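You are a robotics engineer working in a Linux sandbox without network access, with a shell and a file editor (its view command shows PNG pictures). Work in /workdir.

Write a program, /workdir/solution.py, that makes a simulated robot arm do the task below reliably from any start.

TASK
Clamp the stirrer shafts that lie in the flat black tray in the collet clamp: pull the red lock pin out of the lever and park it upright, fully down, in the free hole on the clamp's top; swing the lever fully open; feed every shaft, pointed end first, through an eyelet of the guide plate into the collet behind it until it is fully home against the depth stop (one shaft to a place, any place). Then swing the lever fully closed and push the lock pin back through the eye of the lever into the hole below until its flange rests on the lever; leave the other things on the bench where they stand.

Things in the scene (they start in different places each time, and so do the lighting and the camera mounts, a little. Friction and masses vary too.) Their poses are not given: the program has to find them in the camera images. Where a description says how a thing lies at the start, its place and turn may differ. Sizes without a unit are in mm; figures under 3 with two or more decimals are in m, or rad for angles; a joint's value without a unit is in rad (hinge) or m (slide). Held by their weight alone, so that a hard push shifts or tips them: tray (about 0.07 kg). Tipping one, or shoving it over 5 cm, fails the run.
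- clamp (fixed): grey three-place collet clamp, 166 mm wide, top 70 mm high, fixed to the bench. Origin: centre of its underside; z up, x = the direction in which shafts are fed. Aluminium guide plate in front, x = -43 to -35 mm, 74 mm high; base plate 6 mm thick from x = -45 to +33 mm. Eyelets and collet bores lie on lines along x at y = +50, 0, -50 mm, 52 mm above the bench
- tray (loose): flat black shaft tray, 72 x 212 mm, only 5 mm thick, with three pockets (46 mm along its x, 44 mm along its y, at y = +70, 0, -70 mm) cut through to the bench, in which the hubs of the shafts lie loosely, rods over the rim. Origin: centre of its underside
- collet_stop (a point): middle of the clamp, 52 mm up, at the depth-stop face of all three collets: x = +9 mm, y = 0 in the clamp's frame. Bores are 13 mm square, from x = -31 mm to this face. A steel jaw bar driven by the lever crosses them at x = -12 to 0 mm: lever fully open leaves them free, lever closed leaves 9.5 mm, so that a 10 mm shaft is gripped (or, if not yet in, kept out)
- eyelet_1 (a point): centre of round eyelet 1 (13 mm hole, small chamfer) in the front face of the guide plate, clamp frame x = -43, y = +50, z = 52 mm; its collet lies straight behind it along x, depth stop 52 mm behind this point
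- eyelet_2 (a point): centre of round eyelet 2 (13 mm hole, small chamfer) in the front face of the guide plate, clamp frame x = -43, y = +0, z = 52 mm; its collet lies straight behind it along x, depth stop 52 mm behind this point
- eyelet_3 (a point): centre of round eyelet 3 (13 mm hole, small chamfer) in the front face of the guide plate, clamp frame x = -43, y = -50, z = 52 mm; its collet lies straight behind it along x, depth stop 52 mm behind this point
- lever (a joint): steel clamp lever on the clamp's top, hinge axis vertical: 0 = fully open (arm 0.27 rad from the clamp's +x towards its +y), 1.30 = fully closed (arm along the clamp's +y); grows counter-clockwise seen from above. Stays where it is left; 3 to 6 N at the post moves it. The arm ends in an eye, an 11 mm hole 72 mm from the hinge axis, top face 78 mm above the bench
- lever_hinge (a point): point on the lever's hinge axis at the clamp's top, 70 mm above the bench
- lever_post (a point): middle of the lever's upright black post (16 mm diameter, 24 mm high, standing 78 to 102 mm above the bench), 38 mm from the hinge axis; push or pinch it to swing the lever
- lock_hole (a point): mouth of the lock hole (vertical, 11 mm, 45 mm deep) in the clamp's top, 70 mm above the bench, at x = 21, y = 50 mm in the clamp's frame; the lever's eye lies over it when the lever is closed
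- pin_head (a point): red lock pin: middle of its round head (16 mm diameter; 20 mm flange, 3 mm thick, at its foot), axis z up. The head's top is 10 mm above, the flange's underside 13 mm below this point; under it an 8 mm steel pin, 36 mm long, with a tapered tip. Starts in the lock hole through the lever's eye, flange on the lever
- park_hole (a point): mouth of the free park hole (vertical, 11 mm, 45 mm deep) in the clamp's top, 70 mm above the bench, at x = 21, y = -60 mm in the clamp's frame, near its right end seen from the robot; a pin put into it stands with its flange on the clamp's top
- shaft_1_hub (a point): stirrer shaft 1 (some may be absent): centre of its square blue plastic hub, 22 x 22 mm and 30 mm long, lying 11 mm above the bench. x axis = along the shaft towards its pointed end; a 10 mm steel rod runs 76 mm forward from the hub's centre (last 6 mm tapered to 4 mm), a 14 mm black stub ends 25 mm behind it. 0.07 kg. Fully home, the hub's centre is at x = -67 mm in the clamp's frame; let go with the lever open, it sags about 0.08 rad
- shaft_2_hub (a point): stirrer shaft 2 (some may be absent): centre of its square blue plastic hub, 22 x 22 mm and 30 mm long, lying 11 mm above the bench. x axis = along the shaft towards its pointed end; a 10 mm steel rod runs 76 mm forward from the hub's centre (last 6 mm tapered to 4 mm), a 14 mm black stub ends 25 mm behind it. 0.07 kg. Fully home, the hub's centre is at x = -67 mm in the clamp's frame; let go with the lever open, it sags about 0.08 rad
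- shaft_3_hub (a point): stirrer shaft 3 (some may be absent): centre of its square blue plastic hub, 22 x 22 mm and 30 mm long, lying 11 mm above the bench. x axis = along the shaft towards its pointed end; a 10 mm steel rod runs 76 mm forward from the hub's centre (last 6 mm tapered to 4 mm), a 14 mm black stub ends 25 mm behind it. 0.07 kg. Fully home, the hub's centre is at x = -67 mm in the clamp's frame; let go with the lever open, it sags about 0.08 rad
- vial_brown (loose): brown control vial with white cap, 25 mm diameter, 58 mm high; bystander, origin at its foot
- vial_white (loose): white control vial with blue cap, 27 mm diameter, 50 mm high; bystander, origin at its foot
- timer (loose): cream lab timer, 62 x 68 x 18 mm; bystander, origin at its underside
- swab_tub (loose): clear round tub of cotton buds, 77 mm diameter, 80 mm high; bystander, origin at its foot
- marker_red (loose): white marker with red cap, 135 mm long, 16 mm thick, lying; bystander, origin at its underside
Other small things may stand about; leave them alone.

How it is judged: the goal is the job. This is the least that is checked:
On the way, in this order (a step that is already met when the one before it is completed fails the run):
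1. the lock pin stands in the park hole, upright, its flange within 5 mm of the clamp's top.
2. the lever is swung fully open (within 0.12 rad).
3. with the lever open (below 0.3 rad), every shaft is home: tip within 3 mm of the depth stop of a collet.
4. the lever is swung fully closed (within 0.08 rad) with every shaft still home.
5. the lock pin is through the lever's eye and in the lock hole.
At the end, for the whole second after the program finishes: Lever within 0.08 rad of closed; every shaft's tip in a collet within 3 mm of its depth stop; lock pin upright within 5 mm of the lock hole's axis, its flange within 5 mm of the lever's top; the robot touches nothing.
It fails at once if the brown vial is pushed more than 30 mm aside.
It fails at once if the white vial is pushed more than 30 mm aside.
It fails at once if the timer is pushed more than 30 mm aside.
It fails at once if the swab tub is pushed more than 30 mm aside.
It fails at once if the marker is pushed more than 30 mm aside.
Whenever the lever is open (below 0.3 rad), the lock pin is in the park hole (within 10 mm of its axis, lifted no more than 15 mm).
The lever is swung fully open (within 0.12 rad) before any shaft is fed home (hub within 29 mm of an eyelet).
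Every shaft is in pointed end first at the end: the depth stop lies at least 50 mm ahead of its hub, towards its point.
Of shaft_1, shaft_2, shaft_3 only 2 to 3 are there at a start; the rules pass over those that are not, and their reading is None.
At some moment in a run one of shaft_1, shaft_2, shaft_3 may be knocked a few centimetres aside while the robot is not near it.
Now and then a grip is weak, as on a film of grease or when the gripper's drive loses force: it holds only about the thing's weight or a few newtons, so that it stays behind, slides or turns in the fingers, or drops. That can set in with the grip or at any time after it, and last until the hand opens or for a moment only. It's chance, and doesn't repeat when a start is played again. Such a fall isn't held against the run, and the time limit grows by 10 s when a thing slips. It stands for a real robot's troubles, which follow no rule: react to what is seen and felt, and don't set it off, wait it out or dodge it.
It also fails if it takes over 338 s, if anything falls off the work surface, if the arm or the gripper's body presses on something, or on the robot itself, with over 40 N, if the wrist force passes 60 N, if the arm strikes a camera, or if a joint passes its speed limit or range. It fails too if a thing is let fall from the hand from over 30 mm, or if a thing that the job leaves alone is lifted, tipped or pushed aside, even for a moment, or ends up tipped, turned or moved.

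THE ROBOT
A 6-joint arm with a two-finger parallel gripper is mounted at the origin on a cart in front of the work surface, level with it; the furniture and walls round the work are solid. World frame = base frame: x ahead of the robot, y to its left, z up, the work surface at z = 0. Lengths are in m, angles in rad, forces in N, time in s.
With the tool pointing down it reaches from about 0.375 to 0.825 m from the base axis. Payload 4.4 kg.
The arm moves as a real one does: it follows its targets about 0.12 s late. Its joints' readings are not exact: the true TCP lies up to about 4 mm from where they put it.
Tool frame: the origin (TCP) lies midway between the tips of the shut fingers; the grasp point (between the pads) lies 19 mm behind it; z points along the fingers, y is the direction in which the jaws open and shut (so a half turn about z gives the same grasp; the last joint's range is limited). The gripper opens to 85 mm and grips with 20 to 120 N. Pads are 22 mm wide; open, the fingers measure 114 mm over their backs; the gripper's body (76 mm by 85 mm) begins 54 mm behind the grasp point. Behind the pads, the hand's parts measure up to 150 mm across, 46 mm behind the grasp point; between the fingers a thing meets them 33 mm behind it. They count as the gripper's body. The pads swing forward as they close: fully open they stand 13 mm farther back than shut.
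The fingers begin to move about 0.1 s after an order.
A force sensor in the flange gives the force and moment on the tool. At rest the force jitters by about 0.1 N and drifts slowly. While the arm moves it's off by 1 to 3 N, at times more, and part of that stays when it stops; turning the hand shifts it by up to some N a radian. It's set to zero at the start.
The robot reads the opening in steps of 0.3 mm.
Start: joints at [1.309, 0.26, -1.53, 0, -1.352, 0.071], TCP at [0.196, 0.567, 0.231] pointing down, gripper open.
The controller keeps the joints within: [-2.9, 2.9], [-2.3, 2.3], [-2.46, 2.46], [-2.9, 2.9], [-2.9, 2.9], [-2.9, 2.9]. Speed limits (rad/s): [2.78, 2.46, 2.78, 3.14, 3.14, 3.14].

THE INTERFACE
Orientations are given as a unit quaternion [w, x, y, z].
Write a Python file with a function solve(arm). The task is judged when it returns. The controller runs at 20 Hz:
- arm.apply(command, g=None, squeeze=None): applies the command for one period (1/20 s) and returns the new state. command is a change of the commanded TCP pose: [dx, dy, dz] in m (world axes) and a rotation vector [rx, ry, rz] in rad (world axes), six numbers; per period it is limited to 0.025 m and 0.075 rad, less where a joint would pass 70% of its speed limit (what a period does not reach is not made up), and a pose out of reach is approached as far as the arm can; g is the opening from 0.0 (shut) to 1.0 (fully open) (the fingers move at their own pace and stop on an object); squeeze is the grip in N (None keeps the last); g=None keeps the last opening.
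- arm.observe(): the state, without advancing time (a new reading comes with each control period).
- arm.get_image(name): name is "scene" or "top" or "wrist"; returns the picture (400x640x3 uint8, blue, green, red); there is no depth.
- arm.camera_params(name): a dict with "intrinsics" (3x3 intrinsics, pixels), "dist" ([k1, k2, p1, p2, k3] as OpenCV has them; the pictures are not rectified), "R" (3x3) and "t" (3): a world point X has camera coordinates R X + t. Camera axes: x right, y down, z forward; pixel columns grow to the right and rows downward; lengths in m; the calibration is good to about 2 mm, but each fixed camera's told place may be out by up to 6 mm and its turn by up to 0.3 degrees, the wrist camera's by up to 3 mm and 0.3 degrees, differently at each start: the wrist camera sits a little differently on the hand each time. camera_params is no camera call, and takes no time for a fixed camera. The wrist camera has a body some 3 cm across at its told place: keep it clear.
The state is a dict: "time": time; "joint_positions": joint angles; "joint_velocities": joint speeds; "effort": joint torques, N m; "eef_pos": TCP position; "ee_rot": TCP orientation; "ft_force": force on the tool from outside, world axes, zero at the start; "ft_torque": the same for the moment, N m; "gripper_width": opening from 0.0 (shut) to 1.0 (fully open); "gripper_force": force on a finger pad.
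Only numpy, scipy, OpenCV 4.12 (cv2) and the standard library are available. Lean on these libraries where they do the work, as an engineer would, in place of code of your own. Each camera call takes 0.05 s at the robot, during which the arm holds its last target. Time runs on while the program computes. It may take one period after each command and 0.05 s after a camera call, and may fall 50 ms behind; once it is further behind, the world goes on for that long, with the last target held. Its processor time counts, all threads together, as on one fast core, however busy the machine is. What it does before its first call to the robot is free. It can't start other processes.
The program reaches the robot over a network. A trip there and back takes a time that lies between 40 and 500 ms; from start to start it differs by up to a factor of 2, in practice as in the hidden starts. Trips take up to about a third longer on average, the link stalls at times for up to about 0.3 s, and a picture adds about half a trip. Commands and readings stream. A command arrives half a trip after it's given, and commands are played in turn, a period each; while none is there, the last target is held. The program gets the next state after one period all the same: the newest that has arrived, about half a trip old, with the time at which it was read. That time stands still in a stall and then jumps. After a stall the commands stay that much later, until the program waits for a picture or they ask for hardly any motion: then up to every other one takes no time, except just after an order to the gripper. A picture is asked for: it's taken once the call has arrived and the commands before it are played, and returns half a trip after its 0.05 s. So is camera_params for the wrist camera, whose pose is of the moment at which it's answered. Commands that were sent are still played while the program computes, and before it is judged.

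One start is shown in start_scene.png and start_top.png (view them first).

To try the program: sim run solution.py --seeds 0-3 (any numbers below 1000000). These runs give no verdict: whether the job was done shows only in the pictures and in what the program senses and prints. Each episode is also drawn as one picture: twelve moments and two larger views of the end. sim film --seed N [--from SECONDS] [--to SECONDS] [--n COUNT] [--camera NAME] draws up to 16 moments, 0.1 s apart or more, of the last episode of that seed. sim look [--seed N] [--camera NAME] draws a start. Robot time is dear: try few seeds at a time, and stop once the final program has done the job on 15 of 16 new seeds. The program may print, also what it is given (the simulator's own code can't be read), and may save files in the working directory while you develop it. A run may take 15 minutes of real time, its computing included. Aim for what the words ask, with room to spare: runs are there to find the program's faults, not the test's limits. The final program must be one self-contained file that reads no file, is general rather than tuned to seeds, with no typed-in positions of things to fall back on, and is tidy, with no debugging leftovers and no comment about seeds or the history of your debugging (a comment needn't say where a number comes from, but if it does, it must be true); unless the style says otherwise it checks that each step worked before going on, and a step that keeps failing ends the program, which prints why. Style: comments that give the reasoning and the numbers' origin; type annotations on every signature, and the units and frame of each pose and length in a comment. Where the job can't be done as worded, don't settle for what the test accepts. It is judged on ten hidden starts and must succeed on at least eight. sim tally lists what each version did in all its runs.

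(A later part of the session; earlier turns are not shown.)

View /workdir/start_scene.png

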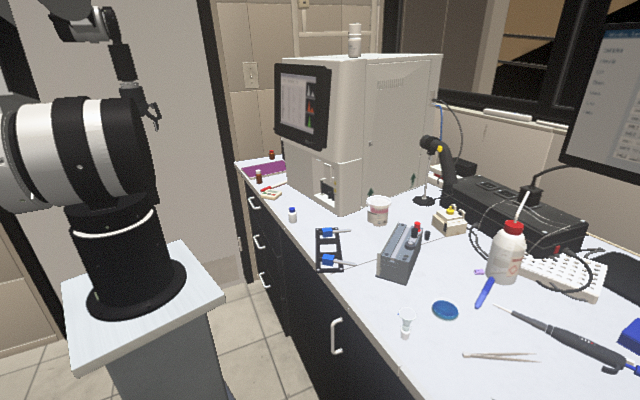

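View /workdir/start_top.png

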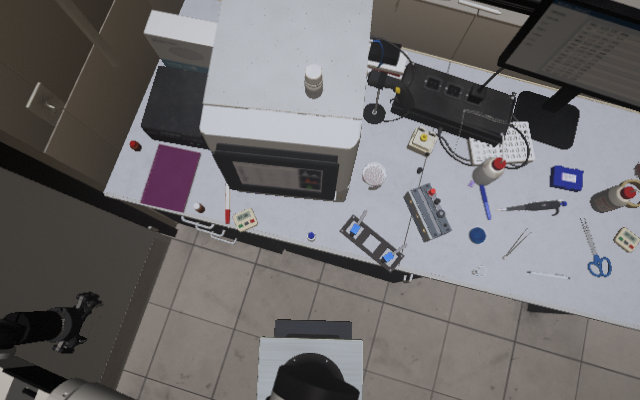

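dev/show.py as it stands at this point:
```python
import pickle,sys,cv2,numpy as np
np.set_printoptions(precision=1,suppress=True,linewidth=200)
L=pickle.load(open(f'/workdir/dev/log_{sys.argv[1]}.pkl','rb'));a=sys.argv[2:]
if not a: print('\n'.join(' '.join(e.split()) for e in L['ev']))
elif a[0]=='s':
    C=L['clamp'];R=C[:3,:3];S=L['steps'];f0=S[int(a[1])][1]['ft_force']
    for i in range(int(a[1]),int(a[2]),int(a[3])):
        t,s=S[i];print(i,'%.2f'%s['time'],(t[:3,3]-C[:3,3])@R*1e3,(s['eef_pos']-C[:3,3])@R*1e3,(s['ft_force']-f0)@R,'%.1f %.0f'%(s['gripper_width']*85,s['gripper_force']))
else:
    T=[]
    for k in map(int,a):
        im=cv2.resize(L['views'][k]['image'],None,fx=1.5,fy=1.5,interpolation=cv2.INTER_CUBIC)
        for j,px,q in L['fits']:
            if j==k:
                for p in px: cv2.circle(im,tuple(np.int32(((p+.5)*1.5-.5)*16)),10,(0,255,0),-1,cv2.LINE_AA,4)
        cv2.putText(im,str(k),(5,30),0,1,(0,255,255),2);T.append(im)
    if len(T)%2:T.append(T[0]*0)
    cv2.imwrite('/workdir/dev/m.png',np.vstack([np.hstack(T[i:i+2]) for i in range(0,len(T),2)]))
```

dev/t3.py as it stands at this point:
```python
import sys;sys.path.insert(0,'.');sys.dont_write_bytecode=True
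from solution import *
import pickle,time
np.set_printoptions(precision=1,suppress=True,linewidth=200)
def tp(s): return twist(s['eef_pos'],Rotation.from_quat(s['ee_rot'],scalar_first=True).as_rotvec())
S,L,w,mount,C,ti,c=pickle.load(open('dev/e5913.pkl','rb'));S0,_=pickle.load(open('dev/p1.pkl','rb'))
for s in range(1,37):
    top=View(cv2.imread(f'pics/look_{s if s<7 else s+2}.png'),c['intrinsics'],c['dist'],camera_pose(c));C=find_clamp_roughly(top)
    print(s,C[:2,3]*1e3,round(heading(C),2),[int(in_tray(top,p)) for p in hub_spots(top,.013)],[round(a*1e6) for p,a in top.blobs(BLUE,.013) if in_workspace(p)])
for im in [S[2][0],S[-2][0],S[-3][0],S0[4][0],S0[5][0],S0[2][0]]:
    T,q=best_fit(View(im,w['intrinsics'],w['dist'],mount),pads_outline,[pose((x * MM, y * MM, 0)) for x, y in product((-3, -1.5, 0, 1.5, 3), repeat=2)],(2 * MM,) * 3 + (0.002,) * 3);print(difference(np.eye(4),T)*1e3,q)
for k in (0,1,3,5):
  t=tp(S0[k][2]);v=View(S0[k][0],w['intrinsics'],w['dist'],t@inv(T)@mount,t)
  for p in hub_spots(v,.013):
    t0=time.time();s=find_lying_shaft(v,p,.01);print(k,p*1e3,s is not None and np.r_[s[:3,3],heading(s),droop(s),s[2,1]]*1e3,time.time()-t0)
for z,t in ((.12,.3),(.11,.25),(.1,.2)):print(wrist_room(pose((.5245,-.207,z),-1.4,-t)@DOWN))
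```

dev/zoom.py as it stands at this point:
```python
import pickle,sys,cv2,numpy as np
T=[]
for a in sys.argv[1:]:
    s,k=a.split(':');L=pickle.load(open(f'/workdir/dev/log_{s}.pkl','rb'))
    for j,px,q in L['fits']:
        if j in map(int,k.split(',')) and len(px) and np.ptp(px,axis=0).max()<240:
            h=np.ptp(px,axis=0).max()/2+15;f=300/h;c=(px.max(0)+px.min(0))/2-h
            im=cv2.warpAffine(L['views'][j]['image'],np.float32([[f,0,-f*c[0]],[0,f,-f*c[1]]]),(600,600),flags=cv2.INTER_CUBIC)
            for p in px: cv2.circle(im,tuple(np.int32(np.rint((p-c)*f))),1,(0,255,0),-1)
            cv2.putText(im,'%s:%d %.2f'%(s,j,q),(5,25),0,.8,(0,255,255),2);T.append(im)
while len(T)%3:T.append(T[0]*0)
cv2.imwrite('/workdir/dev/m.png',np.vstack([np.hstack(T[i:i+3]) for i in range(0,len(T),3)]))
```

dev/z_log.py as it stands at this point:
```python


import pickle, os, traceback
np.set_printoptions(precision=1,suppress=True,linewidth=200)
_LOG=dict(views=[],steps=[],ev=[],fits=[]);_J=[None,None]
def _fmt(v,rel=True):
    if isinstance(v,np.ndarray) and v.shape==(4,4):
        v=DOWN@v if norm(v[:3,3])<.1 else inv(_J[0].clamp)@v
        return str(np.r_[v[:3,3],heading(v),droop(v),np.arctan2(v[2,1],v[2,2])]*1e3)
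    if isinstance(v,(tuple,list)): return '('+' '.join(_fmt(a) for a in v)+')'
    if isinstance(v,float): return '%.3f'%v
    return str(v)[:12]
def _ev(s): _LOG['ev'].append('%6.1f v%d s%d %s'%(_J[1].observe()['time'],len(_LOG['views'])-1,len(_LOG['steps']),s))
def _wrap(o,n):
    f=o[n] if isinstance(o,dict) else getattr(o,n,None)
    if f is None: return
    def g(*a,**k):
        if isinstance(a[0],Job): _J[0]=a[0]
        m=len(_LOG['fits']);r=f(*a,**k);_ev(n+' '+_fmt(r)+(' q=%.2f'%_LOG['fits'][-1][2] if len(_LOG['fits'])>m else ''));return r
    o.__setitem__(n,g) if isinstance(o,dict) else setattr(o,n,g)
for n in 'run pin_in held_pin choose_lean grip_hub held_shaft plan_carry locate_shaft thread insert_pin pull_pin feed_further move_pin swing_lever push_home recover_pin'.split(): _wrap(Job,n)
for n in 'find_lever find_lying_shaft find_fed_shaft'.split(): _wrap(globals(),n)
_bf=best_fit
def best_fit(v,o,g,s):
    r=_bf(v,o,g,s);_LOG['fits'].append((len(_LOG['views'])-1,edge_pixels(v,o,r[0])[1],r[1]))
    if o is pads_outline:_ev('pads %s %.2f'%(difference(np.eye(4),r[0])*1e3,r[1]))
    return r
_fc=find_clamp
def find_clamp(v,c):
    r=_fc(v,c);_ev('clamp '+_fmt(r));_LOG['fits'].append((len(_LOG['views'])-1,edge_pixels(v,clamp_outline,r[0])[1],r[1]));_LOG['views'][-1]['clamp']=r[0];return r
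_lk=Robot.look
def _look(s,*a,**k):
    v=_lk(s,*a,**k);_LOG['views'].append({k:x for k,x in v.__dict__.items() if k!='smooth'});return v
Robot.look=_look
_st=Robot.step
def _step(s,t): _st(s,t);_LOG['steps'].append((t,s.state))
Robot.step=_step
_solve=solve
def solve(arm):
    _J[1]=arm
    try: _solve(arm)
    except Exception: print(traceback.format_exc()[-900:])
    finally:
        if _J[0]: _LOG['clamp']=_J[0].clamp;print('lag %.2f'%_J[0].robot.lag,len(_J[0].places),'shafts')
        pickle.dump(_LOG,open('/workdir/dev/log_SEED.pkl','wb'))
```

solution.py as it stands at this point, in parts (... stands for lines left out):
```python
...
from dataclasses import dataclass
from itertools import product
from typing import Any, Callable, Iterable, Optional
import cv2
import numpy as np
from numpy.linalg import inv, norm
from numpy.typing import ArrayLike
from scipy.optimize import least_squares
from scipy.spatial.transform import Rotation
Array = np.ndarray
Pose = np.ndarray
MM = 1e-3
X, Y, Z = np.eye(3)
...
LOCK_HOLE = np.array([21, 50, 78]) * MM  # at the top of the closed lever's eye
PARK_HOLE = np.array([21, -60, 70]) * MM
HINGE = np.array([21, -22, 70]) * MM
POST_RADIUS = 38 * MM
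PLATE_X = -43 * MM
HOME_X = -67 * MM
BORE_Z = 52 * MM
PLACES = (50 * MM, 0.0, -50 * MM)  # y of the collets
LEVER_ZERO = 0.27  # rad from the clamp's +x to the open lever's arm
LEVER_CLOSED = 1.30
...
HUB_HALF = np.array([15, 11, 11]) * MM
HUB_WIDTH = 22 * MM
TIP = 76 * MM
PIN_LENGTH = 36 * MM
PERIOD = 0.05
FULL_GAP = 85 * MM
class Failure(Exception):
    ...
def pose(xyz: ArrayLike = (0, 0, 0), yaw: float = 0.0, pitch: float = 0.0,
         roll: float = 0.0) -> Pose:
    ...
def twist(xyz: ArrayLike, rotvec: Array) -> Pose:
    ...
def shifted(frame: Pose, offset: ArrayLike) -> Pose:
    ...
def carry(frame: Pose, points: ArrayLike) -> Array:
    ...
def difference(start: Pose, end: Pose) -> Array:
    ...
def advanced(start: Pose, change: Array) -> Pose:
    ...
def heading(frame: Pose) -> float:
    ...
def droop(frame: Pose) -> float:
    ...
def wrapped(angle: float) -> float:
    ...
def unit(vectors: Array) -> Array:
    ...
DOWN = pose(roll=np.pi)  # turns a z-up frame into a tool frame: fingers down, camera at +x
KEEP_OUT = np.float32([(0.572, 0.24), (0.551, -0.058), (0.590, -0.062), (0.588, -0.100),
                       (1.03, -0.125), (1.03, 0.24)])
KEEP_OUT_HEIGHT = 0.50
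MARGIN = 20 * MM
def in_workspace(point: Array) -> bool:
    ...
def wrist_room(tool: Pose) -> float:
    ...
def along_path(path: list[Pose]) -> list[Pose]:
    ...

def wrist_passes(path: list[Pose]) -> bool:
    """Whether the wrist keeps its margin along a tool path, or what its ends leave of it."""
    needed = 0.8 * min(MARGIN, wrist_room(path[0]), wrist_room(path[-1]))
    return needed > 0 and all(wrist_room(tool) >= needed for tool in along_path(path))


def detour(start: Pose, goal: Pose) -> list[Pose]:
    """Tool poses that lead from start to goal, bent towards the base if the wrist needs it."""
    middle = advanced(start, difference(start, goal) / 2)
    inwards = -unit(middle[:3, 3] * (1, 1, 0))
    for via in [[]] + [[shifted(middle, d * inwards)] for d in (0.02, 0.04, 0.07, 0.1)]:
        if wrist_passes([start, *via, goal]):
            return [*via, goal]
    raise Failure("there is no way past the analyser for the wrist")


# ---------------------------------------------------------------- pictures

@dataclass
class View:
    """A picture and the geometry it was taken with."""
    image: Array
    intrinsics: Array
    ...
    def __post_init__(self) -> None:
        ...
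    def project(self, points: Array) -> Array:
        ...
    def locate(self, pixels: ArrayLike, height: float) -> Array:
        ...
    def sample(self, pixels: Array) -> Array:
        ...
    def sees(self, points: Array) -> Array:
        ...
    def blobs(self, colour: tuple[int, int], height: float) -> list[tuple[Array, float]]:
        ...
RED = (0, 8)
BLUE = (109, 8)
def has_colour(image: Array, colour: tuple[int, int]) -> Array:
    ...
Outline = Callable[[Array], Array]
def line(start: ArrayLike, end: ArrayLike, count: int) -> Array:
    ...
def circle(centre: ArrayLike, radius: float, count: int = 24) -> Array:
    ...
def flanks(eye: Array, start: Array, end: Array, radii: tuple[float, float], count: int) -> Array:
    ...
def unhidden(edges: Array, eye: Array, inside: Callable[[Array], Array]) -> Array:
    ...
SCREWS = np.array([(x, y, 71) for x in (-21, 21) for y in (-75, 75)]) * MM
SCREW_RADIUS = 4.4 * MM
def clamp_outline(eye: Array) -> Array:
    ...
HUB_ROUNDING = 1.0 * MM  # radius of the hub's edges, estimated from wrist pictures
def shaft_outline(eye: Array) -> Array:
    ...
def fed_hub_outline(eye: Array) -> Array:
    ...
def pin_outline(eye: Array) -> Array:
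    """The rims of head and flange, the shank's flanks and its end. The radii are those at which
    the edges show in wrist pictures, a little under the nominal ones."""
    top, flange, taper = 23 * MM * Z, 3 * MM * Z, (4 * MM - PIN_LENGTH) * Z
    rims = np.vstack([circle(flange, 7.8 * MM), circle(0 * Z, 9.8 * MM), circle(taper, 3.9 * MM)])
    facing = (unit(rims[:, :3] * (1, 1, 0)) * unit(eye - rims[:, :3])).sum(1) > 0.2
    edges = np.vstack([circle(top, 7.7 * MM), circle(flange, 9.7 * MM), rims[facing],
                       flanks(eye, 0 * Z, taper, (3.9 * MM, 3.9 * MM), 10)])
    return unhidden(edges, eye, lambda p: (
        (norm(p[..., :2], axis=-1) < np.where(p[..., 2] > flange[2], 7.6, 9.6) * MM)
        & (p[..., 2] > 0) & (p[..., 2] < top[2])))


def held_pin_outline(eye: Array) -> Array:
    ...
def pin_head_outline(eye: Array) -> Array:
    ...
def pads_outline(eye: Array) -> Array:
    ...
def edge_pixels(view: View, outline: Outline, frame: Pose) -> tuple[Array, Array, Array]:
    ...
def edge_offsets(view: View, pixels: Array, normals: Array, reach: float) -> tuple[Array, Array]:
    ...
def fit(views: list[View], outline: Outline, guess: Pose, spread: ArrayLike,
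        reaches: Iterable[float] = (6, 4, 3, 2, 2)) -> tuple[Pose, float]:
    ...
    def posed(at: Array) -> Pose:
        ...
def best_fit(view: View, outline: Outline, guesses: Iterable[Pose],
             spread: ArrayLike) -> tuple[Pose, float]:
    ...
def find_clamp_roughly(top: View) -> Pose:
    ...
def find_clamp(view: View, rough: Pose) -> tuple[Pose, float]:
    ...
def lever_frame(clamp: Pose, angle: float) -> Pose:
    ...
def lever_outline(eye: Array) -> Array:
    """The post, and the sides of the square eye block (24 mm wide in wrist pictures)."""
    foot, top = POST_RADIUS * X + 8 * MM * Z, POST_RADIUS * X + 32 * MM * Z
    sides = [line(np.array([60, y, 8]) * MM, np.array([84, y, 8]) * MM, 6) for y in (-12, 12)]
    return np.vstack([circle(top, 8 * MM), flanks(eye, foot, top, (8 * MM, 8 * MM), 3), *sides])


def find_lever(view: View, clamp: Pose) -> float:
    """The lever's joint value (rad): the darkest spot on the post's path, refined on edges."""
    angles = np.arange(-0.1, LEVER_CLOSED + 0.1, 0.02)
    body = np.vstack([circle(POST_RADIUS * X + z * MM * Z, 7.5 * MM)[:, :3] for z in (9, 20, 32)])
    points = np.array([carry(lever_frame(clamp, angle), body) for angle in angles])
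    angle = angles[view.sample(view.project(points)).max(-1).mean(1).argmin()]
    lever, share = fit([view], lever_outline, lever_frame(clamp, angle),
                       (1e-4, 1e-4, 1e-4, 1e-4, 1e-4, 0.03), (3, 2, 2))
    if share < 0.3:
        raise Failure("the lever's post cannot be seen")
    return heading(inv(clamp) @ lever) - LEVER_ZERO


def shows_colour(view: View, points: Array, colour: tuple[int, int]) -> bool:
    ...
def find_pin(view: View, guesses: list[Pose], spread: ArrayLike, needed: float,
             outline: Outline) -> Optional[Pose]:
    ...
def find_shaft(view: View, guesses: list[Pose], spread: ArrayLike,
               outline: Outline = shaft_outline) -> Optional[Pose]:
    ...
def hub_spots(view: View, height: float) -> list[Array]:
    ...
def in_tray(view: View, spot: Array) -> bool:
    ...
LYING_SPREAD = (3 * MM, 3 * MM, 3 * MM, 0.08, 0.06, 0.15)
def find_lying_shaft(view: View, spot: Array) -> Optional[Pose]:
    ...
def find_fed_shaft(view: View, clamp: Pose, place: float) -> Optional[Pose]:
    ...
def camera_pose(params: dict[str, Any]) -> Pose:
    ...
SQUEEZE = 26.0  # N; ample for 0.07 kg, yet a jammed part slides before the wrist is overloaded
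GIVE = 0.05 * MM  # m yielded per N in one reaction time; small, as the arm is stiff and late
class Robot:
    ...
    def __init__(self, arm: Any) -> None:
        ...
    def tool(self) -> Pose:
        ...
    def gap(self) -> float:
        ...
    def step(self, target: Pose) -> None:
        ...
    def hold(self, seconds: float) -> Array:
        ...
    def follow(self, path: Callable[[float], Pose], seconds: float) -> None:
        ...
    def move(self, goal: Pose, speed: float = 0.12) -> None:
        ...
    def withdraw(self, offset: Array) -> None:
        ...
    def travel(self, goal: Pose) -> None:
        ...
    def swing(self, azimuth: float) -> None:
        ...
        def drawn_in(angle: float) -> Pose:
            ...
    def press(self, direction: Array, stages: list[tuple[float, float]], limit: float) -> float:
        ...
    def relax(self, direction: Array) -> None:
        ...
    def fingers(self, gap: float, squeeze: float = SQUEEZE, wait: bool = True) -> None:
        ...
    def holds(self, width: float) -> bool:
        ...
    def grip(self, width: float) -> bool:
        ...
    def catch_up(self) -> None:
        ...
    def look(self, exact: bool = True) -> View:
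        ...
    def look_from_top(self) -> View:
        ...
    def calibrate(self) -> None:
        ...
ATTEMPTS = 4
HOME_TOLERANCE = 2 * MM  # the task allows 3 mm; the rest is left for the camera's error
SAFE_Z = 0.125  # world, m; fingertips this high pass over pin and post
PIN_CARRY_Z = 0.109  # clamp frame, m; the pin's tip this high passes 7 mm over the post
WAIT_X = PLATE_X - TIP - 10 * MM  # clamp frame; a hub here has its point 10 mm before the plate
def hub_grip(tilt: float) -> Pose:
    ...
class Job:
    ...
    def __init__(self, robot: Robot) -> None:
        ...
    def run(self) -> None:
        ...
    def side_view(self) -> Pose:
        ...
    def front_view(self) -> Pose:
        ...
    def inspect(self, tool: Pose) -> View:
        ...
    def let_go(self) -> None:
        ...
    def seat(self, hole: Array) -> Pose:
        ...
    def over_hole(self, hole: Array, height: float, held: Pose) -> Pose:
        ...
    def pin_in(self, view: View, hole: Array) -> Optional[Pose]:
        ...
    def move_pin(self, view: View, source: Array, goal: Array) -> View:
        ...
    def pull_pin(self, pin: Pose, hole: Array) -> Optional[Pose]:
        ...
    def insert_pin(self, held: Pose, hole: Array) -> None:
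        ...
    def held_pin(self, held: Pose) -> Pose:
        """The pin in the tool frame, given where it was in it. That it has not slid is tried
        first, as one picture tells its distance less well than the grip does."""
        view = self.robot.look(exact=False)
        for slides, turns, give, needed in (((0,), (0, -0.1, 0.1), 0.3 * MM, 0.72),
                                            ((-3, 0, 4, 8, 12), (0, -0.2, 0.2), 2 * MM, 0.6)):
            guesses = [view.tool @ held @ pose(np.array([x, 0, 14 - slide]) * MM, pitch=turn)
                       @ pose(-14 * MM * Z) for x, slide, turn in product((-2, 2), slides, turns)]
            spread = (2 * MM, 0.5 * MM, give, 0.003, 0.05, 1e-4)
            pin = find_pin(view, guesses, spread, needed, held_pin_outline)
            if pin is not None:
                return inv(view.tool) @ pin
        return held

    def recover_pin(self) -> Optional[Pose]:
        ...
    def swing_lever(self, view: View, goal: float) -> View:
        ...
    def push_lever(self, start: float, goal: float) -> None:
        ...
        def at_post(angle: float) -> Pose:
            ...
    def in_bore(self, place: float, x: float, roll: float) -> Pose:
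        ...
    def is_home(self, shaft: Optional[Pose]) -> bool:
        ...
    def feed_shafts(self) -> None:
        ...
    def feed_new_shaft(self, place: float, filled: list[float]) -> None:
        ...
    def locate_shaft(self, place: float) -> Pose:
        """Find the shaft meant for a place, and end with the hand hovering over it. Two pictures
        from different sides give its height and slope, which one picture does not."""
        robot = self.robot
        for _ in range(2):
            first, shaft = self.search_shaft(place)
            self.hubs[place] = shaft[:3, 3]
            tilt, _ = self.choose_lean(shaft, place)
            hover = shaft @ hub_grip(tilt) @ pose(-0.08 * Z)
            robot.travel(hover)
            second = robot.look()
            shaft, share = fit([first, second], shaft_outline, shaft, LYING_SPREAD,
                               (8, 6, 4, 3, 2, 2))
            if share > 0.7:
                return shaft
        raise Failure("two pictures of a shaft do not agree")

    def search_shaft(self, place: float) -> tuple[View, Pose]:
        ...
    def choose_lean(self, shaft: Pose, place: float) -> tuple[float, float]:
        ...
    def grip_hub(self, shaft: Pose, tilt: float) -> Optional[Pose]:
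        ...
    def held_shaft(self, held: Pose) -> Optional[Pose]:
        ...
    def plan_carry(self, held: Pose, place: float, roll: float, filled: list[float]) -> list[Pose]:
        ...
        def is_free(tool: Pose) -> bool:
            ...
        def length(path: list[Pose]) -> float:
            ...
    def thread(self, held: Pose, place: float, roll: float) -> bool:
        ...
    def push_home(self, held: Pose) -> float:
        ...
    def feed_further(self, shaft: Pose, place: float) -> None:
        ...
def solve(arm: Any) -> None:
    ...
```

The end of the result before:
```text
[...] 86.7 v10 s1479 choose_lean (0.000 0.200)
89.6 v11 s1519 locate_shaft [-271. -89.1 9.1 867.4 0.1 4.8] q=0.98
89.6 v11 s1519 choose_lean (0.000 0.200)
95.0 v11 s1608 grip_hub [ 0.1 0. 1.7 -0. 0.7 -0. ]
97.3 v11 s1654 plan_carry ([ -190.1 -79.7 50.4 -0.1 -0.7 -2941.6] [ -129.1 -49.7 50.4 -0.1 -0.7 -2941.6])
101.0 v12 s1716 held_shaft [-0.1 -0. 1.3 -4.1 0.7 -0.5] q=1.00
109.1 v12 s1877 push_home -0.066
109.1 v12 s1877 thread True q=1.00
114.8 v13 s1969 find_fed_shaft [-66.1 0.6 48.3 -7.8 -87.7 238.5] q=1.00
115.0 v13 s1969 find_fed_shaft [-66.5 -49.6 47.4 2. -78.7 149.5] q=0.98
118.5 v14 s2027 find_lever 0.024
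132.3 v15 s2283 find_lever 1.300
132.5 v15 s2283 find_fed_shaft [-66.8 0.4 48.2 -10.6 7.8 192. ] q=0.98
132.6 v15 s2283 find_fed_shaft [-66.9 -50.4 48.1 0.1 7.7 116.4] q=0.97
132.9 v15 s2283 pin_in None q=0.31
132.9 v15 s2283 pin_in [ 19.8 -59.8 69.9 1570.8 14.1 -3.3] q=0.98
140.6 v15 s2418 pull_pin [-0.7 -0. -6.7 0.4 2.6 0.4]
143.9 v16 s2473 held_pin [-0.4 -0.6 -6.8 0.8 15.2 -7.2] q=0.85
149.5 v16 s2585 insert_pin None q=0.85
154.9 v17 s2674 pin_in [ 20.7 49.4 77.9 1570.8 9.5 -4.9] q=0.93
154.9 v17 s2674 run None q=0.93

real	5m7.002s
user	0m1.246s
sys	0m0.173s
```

```bash
cd /workdir; cat > dev/t6.py <<'E'
exec(open('dev/t3.py').read().split("for s in range")[0])
L=pickle.load(open('dev/log_25.pkl','rb'));st=L['steps'][-1][0];print(st[:3,3]*1e3,wrist_room(st),len(L['steps']))
top=View(cv2.imread('pics/look_27.png'),c['intrinsics'],c['dist'],camera_pose(c))
v=View(**{k:x for k,x in L['views'][10].items() if k!='clamp'})
for p in hub_spots(v,.013):
    g=pose(p*(1,1,0),np.arctan2(p[1],p[0]))@pose((-.05,-.06,SAFE_Z))@DOWN;print(p*1e3,np.array([wrist_room(t) for t in along_path([st,g])])*1e3)
for s,k in ((25,2),(28,2),(32,2),(28,20),(32,16)):
    L=pickle.load(open(f'dev/log_{s}.pkl','rb'));v=View(**L['views'][k])
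    T,q=fit([v],held_pin_outline,v.tool@DOWN@pose((0,0,-.0067)),(2e-3,5e-4,1e-5,.003,.05,1e-4));p,px,n=edge_pixels(v,held_pin_outline,T);o=edge_offsets(v,px,n,2)[0]
    print(q,[(z,r,sg,round(float(np.median(o[m])),2)) for z,r,sg in ((23,7.7,1),(23,7.7,-1),(3,9.7,1),(3,7.8,1),(0,9.8,1),(-32,3.9,1)) for m in [(abs(p[:,2]*1e3-z)<.1)&(abs(norm(p[:,:2],axis=1)*1e3-r)<.05)&(p[:,0]*sg>0)]])
o=[]
for s,k in ((25,4),(32,4),(32,14)):
    L=pickle.load(open(f'dev/log_{s}.pkl','rb'));C=L['views'][k].pop('clamp');v=View(**L['views'][k]);a=find_lever(v,C);px=edge_pixels(v,lever_outline,lever_frame(C,a))[1];p0=edge_pixels(v,lever_outline,lever_frame(C,0))[1]
    cc=(px.max(0)+px.min(0))/2-65;im=cv2.warpAffine(v.image,np.float32([[5,0,-5*cc[0]],[0,5,-5*cc[1]]]),(650,650),flags=cv2.INTER_CUBIC)
    for P,col in ((px,(0,255,0)),(p0,(0,0,255))):
        for p in P: cv2.circle(im,tuple(np.int32(np.rint((p-cc)*5))),1,col,-1)
    o.append(im)
cv2.imwrite('dev/m.png',np.hstack(o))
E
python3 dev/t6.py; python3 dev/show.py 28 s 2040 2365 7; python3 dev/show.py 25 s 1200 1330 8
```

View /workdir/dev/m.png

```text
[ 552.2 -273.5  132.9] 0.04029458866107025 1966
[448.1 -57.5  13. ] [24.6 22.3  5.2 10.9 10.1 11.4 31.9 52.9 74.4 96.4]
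[ 429.3 -124.2   13. ] [31.  32.5 25.9 21.1 34.7 37.8 42.9 57.6 76.7 97.7]
0.7514054748145017 [(23, 7.7, 1, 0.25), (23, 7.7, -1, 1.25), (3, 9.7, 1, -0.12), (3, 7.8, 1, 0.25), (0, 9.8, 1, 0.5), (-32, 3.9, 1, -0.12)]
0.7672868413584573 [(23, 7.7, 1, 0.38), (23, 7.7, -1, 1.38), (3, 9.7, 1, -0.5), (3, 7.8, 1, 0.25), (0, 9.8, 1, 0.62), (-32, 3.9, 1, 0.0)]
0.6830263530666177 [(23, 7.7, 1, 0.25), (23, 7.7, -1, 1.5), (3, 9.7, 1, -0.12), (3, 7.8, 1, 0.12), (0, 9.8, 1, 0.62), (-32, 3.9, 1, -0.25)]
0.7133367996324192 [(23, 7.7, 1, 0.0), (23, 7.7, -1, 0.75), (3, 9.7, 1, 0.0), (3, 7.8, 1, 0.5), (0, 9.8, 1, 1.0), (-32, 3.9, 1, -0.25)]
0.7930491336367347 [(23, 7.7, 1, 0.25), (23, 7.7, -1, 0.62), (3, 9.7, 1, -0.25), (3, 7.8, 1, 0.25), (0, 9.8, 1, 0.5), (-32, 3.9, 1, -0.25)]
2040 116.67 [-206.7   36.    29.6] [-207.    36.1   29.9] [0. 0. 0.] 31.9 0
2047 117.05 [-206.5   35.9   25.6] [-207.    36.1   29.9] [-0.  -0.2 -0.3] 31.9 0
2054 117.41 [-206.4   35.5   21.6] [-205.9   37.8   28.3] [-0.5  0.3 -0.1] 31.9 0
2061 117.74 [-206.3   35.    17.6] [-206.    37.2   23.1] [ 0.1 -0.2 -0.1] 31.9 0
2068 118.10 [-206.1   34.5   13.6] [-205.3   38.4   20.3] [ 0.2 -0.3 -0. ] 31.9 0
2075 118.45 [-205.7   34.3   10.6] [-206.7   35.2   14.5] [-0.1 -0.5 -0.5] 31.9 0
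2082 118.83 [-205.6   34.4   10.6] [-205.9   34.5   11.1] [ 0.6 -0.4 -0.2] 31.9 0
2089 119.46 [-205.6   34.4   10.6] [-205.9   34.5   11. ] [-0.9 -1.2 14.8] 21.4 27
2096 119.99 [-205.6   34.4   12.9] [-205.9   34.5   11. ] [-0.7 -1.5 14.8] 21.4 27
2103 120.33 [-205.6   34.4   13.8] [-205.9   34.5   11. ] [-0.7 -1.5 15. ] 21.4 27
2110 120.72 [-205.6   34.5   14.7] [-205.9   34.5   11. ] [-1.1 -1.5 15. ] 21.4 27
2117 121.03 [-205.6   34.5   15.6] [-205.9   34.5   11.1] [-0.8 -1.8  6.4] 21.4 26
2124 121.44 [-205.6   34.5   18.3] [-205.8   34.3   15.4] [-0.1 -0.2 -1.1] 21.1 25
2131 121.80 [-205.6   34.7   38.3] [-206.6   33.2   17.3] [ 0.1  0.2 -1.8] 21.1 25
2138 122.13 [-205.6   34.9   50.6] [-206.8   32.    35.4] [-0.1  0.4 -1. ] 21.1 25
2145 122.48 [-204.8   30.    50.6] [-205.4   35.4   51.3] [ 0.6  0.  -1.4] 21.1 25
2152 122.85 [-200.2    2.8   50.8] [-202.9   32.7   53.1] [ 0.7  1.  -0.7] 21.1 25
2159 123.20 [-194.3  -32.5   51. ] [-200.8    5.7   52.3] [-0.7 -0.3 -1.8] 21.1 25
2166 123.54 [-191.4  -49.7   51.1] [-196.7  -14.2   51.6] [-0.2 -0.1 -1.4] 21.1 25
2173 123.88 [-189.3  -50.4   51.1] [-192.3  -42.6   52.9] [-0.4 -0.3 -1.4] 21.1 25
2180 124.22 [-167.6  -50.4   51.1] [-191.7  -49.9   51.5] [-0.6  0.4 -1.1] 21.1 25
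2187 124.57 [-138.7  -50.4   51.2] [-181.4  -52.3   51.5] [-1.3  0.2 -1.1] 21.1 25
2194 124.93 [-130.3  -50.4   51.2] [-148.   -50.8   50.1] [-0.7 -0.4 -0.3] 21.1 25
2201 125.84 [-130.3  -50.4   51.2] [-130.4  -50.    51.8] [-1.2 -0.1 -1.3] 21.1 25
2208 126.19 [-128.   -50.4   52.3] [-130.6  -50.1   51.8] [-0.9 -0.2 -1.5] 21.1 25
2215 126.53 [-124.2  -50.5   54.2] [-128.4  -50.    53.5] [-1.  -0.2 -1.7] 21.1 25
2222 126.81 [-123.7  -50.5   54.4] [-125.   -50.4   53.8] [-1.  -0.5 -1.3] 21.1 25
2229 127.23 [-123.7  -50.5   54.4] [-124.1  -50.4   54.7] [-0.8 -0.2 -1.1] 21.1 25
2236 127.55 [-120.7  -50.5   54.3] [-124.1  -50.4   54.7] [-0.8 -0.2 -1.1] 21.1 25
2243 127.95 [-117.7  -50.7   54.1] [-120.9  -49.8   55.9] [-1.2  0.1 -1.2] 21.1 25
2250 128.29 [-114.7  -50.7   53.9] [-119.3  -50.4   54.9] [-0.8 -0.2 -0.7] 21.1 25
2257 128.64 [-111.7  -50.7   53.8] [-116.7  -50.5   54.4] [-0.9 -0.1 -0.6] 21.1 25
2264 128.97 [-108.7  -50.8   53.8] [-113.6  -50.3   54.4] [-1.4  0.4 -1.8] 21.1 25
2271 129.35 [-105.7  -50.8   53.9] [-110.5  -50.5   54.3] [-1.7 -0.8 -2.3] 21.1 25
2278 129.66 [-102.7  -50.8   53.9] [-107.5  -50.4   54.4] [-1.6 -1.1 -2.7] 21.1 25
2285 130.04 [-99.  -50.8  53.9] [-104.3  -50.5   54.4] [-1.7 -0.6 -2.6] 21.1 25
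2292 130.37 [-93.  -50.8  53.9] [-101.5  -50.7   54.5] [-1.6  0.  -2.9] 21.1 25
2299 130.75 [-87.  -50.8  53.9] [-95.7 -50.7  54.5] [-1.2  0.2 -3.3] 21.1 25
2306 131.10 [-81.  -50.7  53.9] [-90.  -50.5  54.5] [-1.1  0.2 -3. ] 21.1 25
2313 131.43 [-75.  -50.7  53.9] [-84.2 -50.5  54.5] [-2.  -0.5 -2.6] 21.1 25
2320 131.78 [-70.1 -50.7  53.9] [-78.3 -50.6  54.5] [-1.2 -0.  -3.1] 21.1 25
2327 132.15 [-69.1 -50.7  53.9] [-72.  -50.5  54.5] [-1.5 -1.  -4.5] 21.1 25
2334 132.46 [-68.1 -50.7  53.9] [-70.  -50.5  54.3] [-1.4  0.4 -3.1] 21.1 25
2341 132.83 [-67.1 -50.8  53.8] [-68.9 -50.5  54.5] [-1.9 -0.6 -4.1] 21.1 26
2348 133.19 [-66.1 -50.8  53.7] [-67.7 -50.4  54.4] [-1.6 -0.7 -4.3] 21.1 26
2355 133.54 [-65.1 -50.8  53.7] [-67.  -50.6  54.3] [-5.3  0.5 -2.5] 21.1 26
2362 133.93 [-66.9 -50.8  53.7] [-66.8 -50.9  53.9] [-12.5   1.2  -1. ] 21.1 26
1200 67.91 [-121.    50.5   50.5] [-123.9   50.8   51.1] [0. 0. 0.] 21.1 28
1208 68.31 [-117.6   50.5   50.2] [-120.9   51.    51.5] [ 0.4 -0.1 -0.1] 21.1 28
1216 68.72 [-114.1   50.4   50.1] [-117.7   50.8   50.9] [ 0.1 -0.   0.3] 21.1 28
1224 69.09 [-110.7   50.4   50.1] [-114.7   50.5   50.6] [-0.9  0.  -1.6] 21.1 28
1232 69.51 [-107.3   50.5   50.1] [-110.9   50.5   50.5] [-0.4  1.  -4.6] 21.1 27
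1240 69.91 [-103.8   50.5   49.9] [-107.6   50.5   50.5] [-0.7 -0.  -5.1] 21.1 27
1248 70.28 [-100.6   50.5   49.7] [-104.4   50.7   50.5] [-0.6 -0.1 -5.1] 21.1 27
1256 70.68 [-93.7  50.5  49.5] [-100.7   50.6   50.3] [-1.  -0.2 -5. ] 21.1 27
1264 71.09 [-86.8  50.4  49.3] [-95.1  50.7  49.9] [-0.9 -0.1 -2.7] 21.1 27
1272 71.50 [-80.   50.4  49.2] [-89.   50.6  49.9] [-0.5 -0.3 -3. ] 21.1 27
1280 71.91 [-73.1  50.4  49.2] [-82.1  50.5  49.9] [-0.8  0.1 -2.3] 21.1 27
1288 72.31 [-69.5  50.4  49.2] [-75.3  50.6  49.8] [-0.3  0.2 -2.2] 21.1 27
1296 72.71 [-68.3  50.4  49.1] [-69.7  50.7  49.6] [-0.2 -0.1 -0.1] 21.1 28
1304 73.08 [-67.2  50.4  49.1] [-68.7  50.6  50. ] [-0.5 -0.1 -3. ] 21.1 27
1312 73.48 [-66.1  50.4  49.1] [-67.4  50.5  49.7] [ 0.4 -0.4 -1.1] 21.1 28
1320 73.89 [-64.9  50.4  49.1] [-67.   50.6  49.6] [-5.2  0.3  0.1] 21.1 28
1328 74.34 [-66.9  50.4  49.2] [-66.7  50.5  49.3] [-12.9   0.9   2.5] 21.1 28
```

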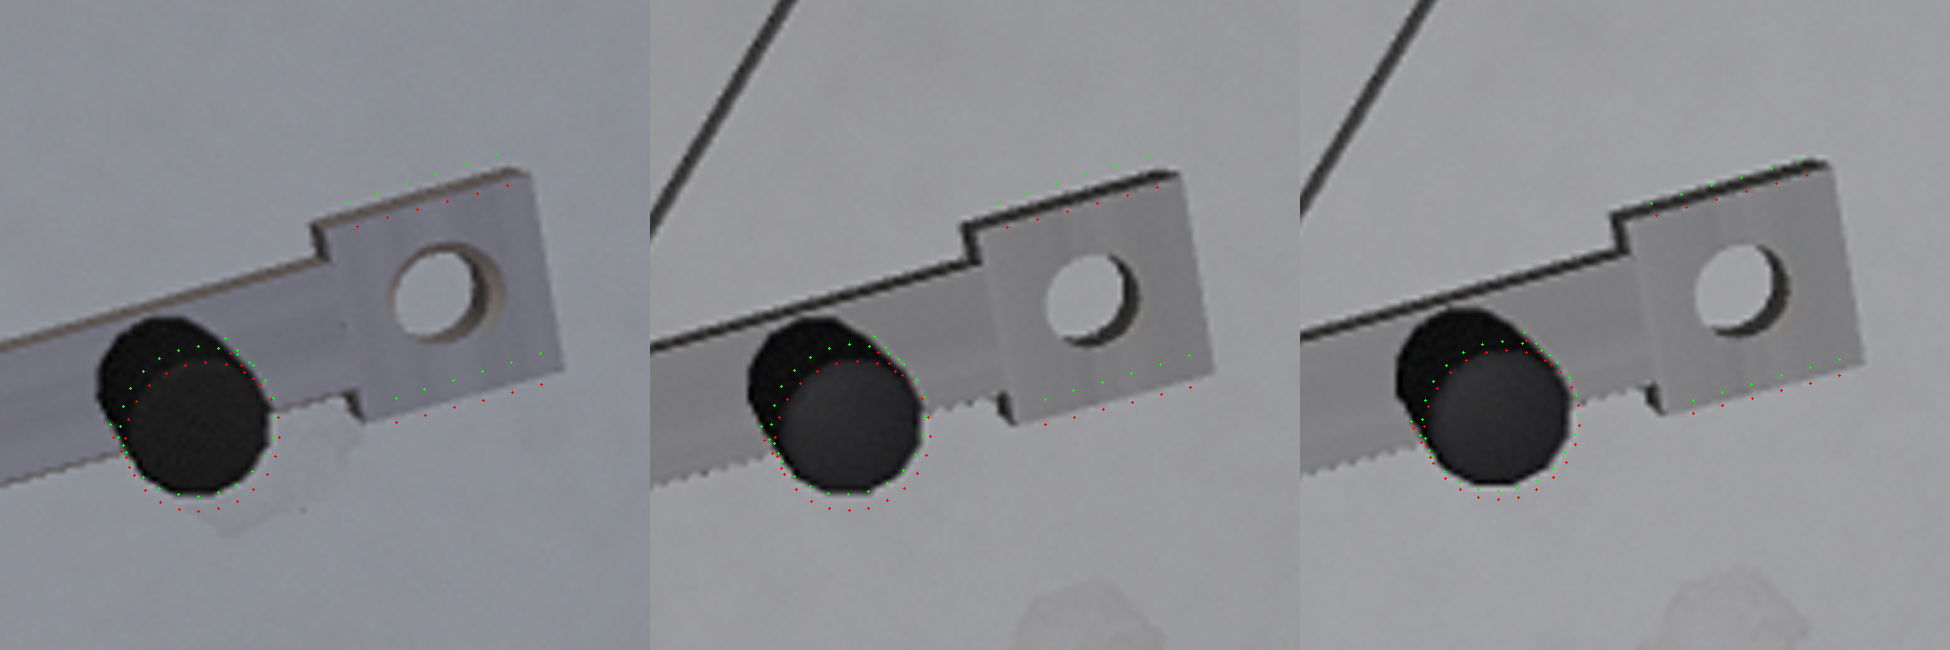

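```bash
cd /workdir; python3 - <<'E'
exec(open('dev/ed.py').read())
sub('b_vis.py','circle(top, 7.7 * MM)','circle(top, 7.45 * MM)','7.6, 9.6','7.4, 9.6','circle(0 * Z, 9.8 * MM)','circle(0 * Z, 9.65 * MM)',
'''    return np.vstack([circle(top, 8 * MM), flanks(eye, foot, top, (8 * MM, 8 * MM), 3), *sides])''','''    return np.vstack([circle(top, 7.35 * MM), flanks(eye, foot, top, (7.8 * MM,) * 2, 3), *sides])''','"""The post, and the sides of the square eye block (24 mm wide in wrist pictures)."""','"""The post and the sides of the square eye block, sized as they show in wrist pictures."""','7.5 * MM)[:, :3] for z in (9, 20, 32)','7.3 * MM)[:, :3] for z in (9, 20, 32)','(3, 2, 2))','(4, 3, 2, 2))')
block('a_geom.py','def detour','    raise Failure("there is no way','''def detour(start: Pose, goal: Pose) -> list[Pose]:
    """Tool poses that lead from start to goal. If the wrist needs it, the way is bent towards
    the base, and the hand turns before or after the bend instead of all along."""
    if wrist_passes([start, goal]):
        return [goal]
    change = difference(start, goal)
    for inwards, turned in product((0.02, 0.05, 0.09), (0.5, 0.0, 1.0)):
        via = advanced(start, change * np.repeat((0.5, turned), 3))
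        via = shifted(via, -inwards * unit(via[:3, 3] * (1, 1, 0)))
        if wrist_passes([start, via, goal]):
            return [via, goal]
''')
sub('d_job.py','''            shaft, share = fit([first, second], shaft_outline, shaft, LYING_SPREAD,
                               (8, 6, 4, 3, 2, 2))
            if share > 0.7:
''','''            spread = LYING_SPREAD
            if abs(shaft[2, 1]) < 0.1:  # a hub is either flat or has one side well up on the rim
                shaft = pose(shaft[:3, 3], heading(shaft), droop(shaft))
                spread = (3 * MM, 3 * MM, MM, 0.002, 0.02, 0.05)
            shaft, _ = fit([first, second], shaft_outline, shaft, spread, (8, 6, 4, 3, 2, 2))
            shaft, share = fit([second], shaft_outline, shaft, (MM, MM, 1e-4, 1e-4, 1e-4, 0.02))
            if share > 0.75:
''','0.3 * MM, 0.72','0.3 * MM, 0.7')
sub('z_log.py',"_solve=solve\n","""_ss=Job.search_shaft
def _s2(s,p):
    r=_ss(s,p);_ev('moved %.0f'%(norm((r[1][:3,3]-s.hubs[p])[:2])*1e3));return r
Job.search_shaft=_s2
_ho=Robot.holds
def _h2(s,w):
    r=_ho(s,w)
    if not r:_ev('WEAK gap %.1f force %.1f'%(s.gap*1e3,s.state['gripper_force']))
    return r
Robot.holds=_h2
_solve=solve
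""","'shafts')","'shafts','room %.0f'%(1e3*min(wrist_room(t) for t,_ in _LOG['steps'][::10])),[' '.join(e.split()[:1]+e.split()[3:]) for e in _LOG['ev'] if any(k in e for k in ('moved','WEAK','False','further','held_shaft None','grip_hub None','pull_pin None','recover'))])")
E
cat dev/a_geom.py dev/b_vis.py dev/c_rob.py dev/d_job.py > solution.py
cat > dev/t7.py <<'E'
import sys;sys.path.insert(0,'.');sys.dont_write_bytecode=True
from solution import *
import types,collections,time
rng=np.random.default_rng(0);U=rng.uniform;cnt=collections.Counter();tm=0
for n in range(120):
    j=Job.__new__(Job);j.clamp=pose((U(.5,.62),U(-.39,-.27),-.002),U(-1.45,-.92));r=j.robot=types.SimpleNamespace(target=j.side_view())
    tray=pose((U(.43,.48),U(-.19,-.12),.009),U(-.65,-.25))
    if carry(inv(j.clamp)@tray,(.08,-.07,0))[0]>-.055: continue
    def go(g): r.target=detour(r.target,g)[-1]
    st='';drop=n%2
    try:
        for k,p in enumerate(PLACES):
            s=tray@pose((U(-.008,.008),(k-1)*.07+U(-.008,.008),0),U(-.25,.25),.03)
            for rep in range(1+drop):
                st='front';go(j.front_view());c=s[:3,3]*(1,1,0)
                st='search';go(pose(c,np.arctan2(c[1],c[0]))@pose((-.05,-.06,.23 if rep else SAFE_Z))@DOWN)
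                st='lean';t,ro=j.choose_lean(s,p);st='hover';go(s@hub_grip(t)@pose(-.08*Z));r.target=shifted(s@hub_grip(t),.041*Z)
                st='carry';t0=time.time();w=j.plan_carry(inv(hub_grip(t)),p,ro,PLACES[:k]);tm=max(tm,time.time()-t0);cnt[rep,len(w)]+=1
                m=min(map(wrist_room,along_path([r.target,*w,j.in_bore(p,HOME_X,ro)@hub_grip(t),j.in_bore(p,HOME_X,ro)@hub_grip(t)@pose(-.08*Z)])))
                if m<.012: print('tight',n,k,rep,round(m,3),t,ro,j.clamp[:2,3].round(3),round(heading(j.clamp),2))
                if rep==drop:r.target=j.in_bore(p,HOME_X,ro)@hub_grip(t)@pose(-.08*Z)
                else: r.target=w[-1]@pose(-.08*Z)
                s=j.clamp@pose((WAIT_X-U(0,.03),p+U(-.02,.02),.011),U(-.3,.3),.1)
        st='end';go(j.front_view());go(j.side_view());cnt['ok',drop]+=1
    except Failure as e: print(n,k,rep,st,e,j.clamp[:2,3].round(3),round(heading(j.clamp),2))
print(cnt,tm)
E
python3 dev/t7.py
```

```text
4 2 0 search there is no way past the analyser for the wrist [ 0.591 -0.328] -0.96
6 2 0 search there is no way past the analyser for the wrist [ 0.571 -0.288] -1.37
tight 8 1 0 -0.007 -0.24 0.2 [ 0.606 -0.329] -1.27
8 2 0 search there is no way past the analyser for the wrist [ 0.606 -0.329] -1.27
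12 2 0 search there is no way past the analyser for the wrist [ 0.619 -0.296] -1.19
tight 13 0 1 -0.007 -0.32 0.0 [ 0.584 -0.291] -0.93
13 1 0 front there is no way past the analyser for the wrist [ 0.584 -0.291] -0.93
tight 16 1 0 -0.008 -0.08 0.0 [ 0.547 -0.271] -0.96
16 2 0 front there is no way past the analyser for the wrist [ 0.547 -0.271] -0.96
20 2 0 search there is no way past the analyser for the wrist [ 0.583 -0.32 ] -1.06
tight 21 1 0 -0.004 -0.16 0.0 [ 0.544 -0.321] -1.15
24 2 0 search there is no way past the analyser for the wrist [ 0.571 -0.303] -1.37
tight 26 1 0 -0.005 -0.08 0.1 [ 0.538 -0.283] -1.31
26 2 0 search there is no way past the analyser for the wrist [ 0.538 -0.283] -1.31
28 1 0 carry there is no way past the analyser for the wrist [ 0.59 -0.37] -1.08
30 1 0 carry there is no way past the analyser for the wrist [ 0.614 -0.386] -1.41
31 0 1 search there is no way past the analyser for the wrist [ 0.603 -0.283] -1.18
tight 34 0 0 -0.011 -0.16 0.2 [ 0.556 -0.29 ] -1.17
34 1 0 front there is no way past the analyser for the wrist [ 0.556 -0.29 ] -1.17
36 2 0 search there is no way past the analyser for the wrist [ 0.601 -0.351] -1.37
40 2 0 search there is no way past the analyser for the wrist [ 0.6   -0.298] -1.32
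44 2 0 search there is no way past the analyser for the wrist [ 0.599 -0.287] -1.39
51 0 1 hover there is no way past the analyser for the wrist [ 0.514 -0.292] -1.27
53 0 1 search there is no way past the analyser for the wrist [ 0.609 -0.306] -1.34
54 2 0 search there is no way past the analyser for the wrist [ 0.61  -0.372] -1.31
tight 58 1 0 -0.011 -0.24 0.2 [ 0.62  -0.312] -1.21
58 2 0 front there is no way past the analyser for the wrist [ 0.62  -0.312] -1.21
tight 59 0 0 0.011 0.0 0.1 [ 0.5   -0.328] -1.25
61 0 1 search there is no way past the analyser for the wrist [ 0.605 -0.285] -1.2
63 0 1 search there is no way past the analyser for the wrist [ 0.611 -0.288] -0.94
65 0 1 hover there is no way past the analyser for the wrist [ 0.544 -0.32 ] -1.37
tight 68 0 0 0.007 -0.08 0.5 [ 0.583 -0.271] -1.4
69 0 1 search there is no way past the analyser for the wrist [ 0.61  -0.318] -1.4
70 2 0 search there is no way past the analyser for the wrist [ 0.611 -0.298] -1.24
81 0 1 search there is no way past the analyser for the wrist [ 0.533 -0.292] -1.28
87 0 1 search there is no way past the analyser for the wrist [ 0.6   -0.338] -1.16
89 0 1 search there is no way past the analyser for the wrist [ 0.617 -0.3  ] -1.39
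tight 94 1 0 -0.006 -0.16 0.30000000000000004 [ 0.607 -0.293] -1.38
tight 94 2 0 0.008 -0.16 0.2 [ 0.607 -0.293] -1.38
99 0 1 search there is no way past the analyser for the wrist [ 0.535 -0.287] -1.18
tight 100 1 0 -0.022 -0.16 0.1 [ 0.584 -0.271] -1.15
100 2 0 front there is no way past the analyser for the wrist [ 0.584 -0.271] -1.15
tight 108 0 0 0.011 0.0 0.0 [ 0.502 -0.338] -0.96
110 1 0 search there is no way past the analyser for the wrist [ 0.592 -0.308] -1.11
112 2 0 search there is no way past the analyser for the wrist [ 0.602 -0.309] -1.17
115 0 1 hover there is no way past the analyser for the wrist [ 0.538 -0.31 ] -1.26
116 2 0 search there is no way past the analyser for the wrist [ 0.609 -0.316] -0.97
Counter({(0, 2): 140, (0, 1): 108, (1, 1): 75, ('ok', 1): 35, ('ok', 0): 31, (1, 2): 23, (1, 3): 8, (0, 3): 1}) 0.04817771911621094
```

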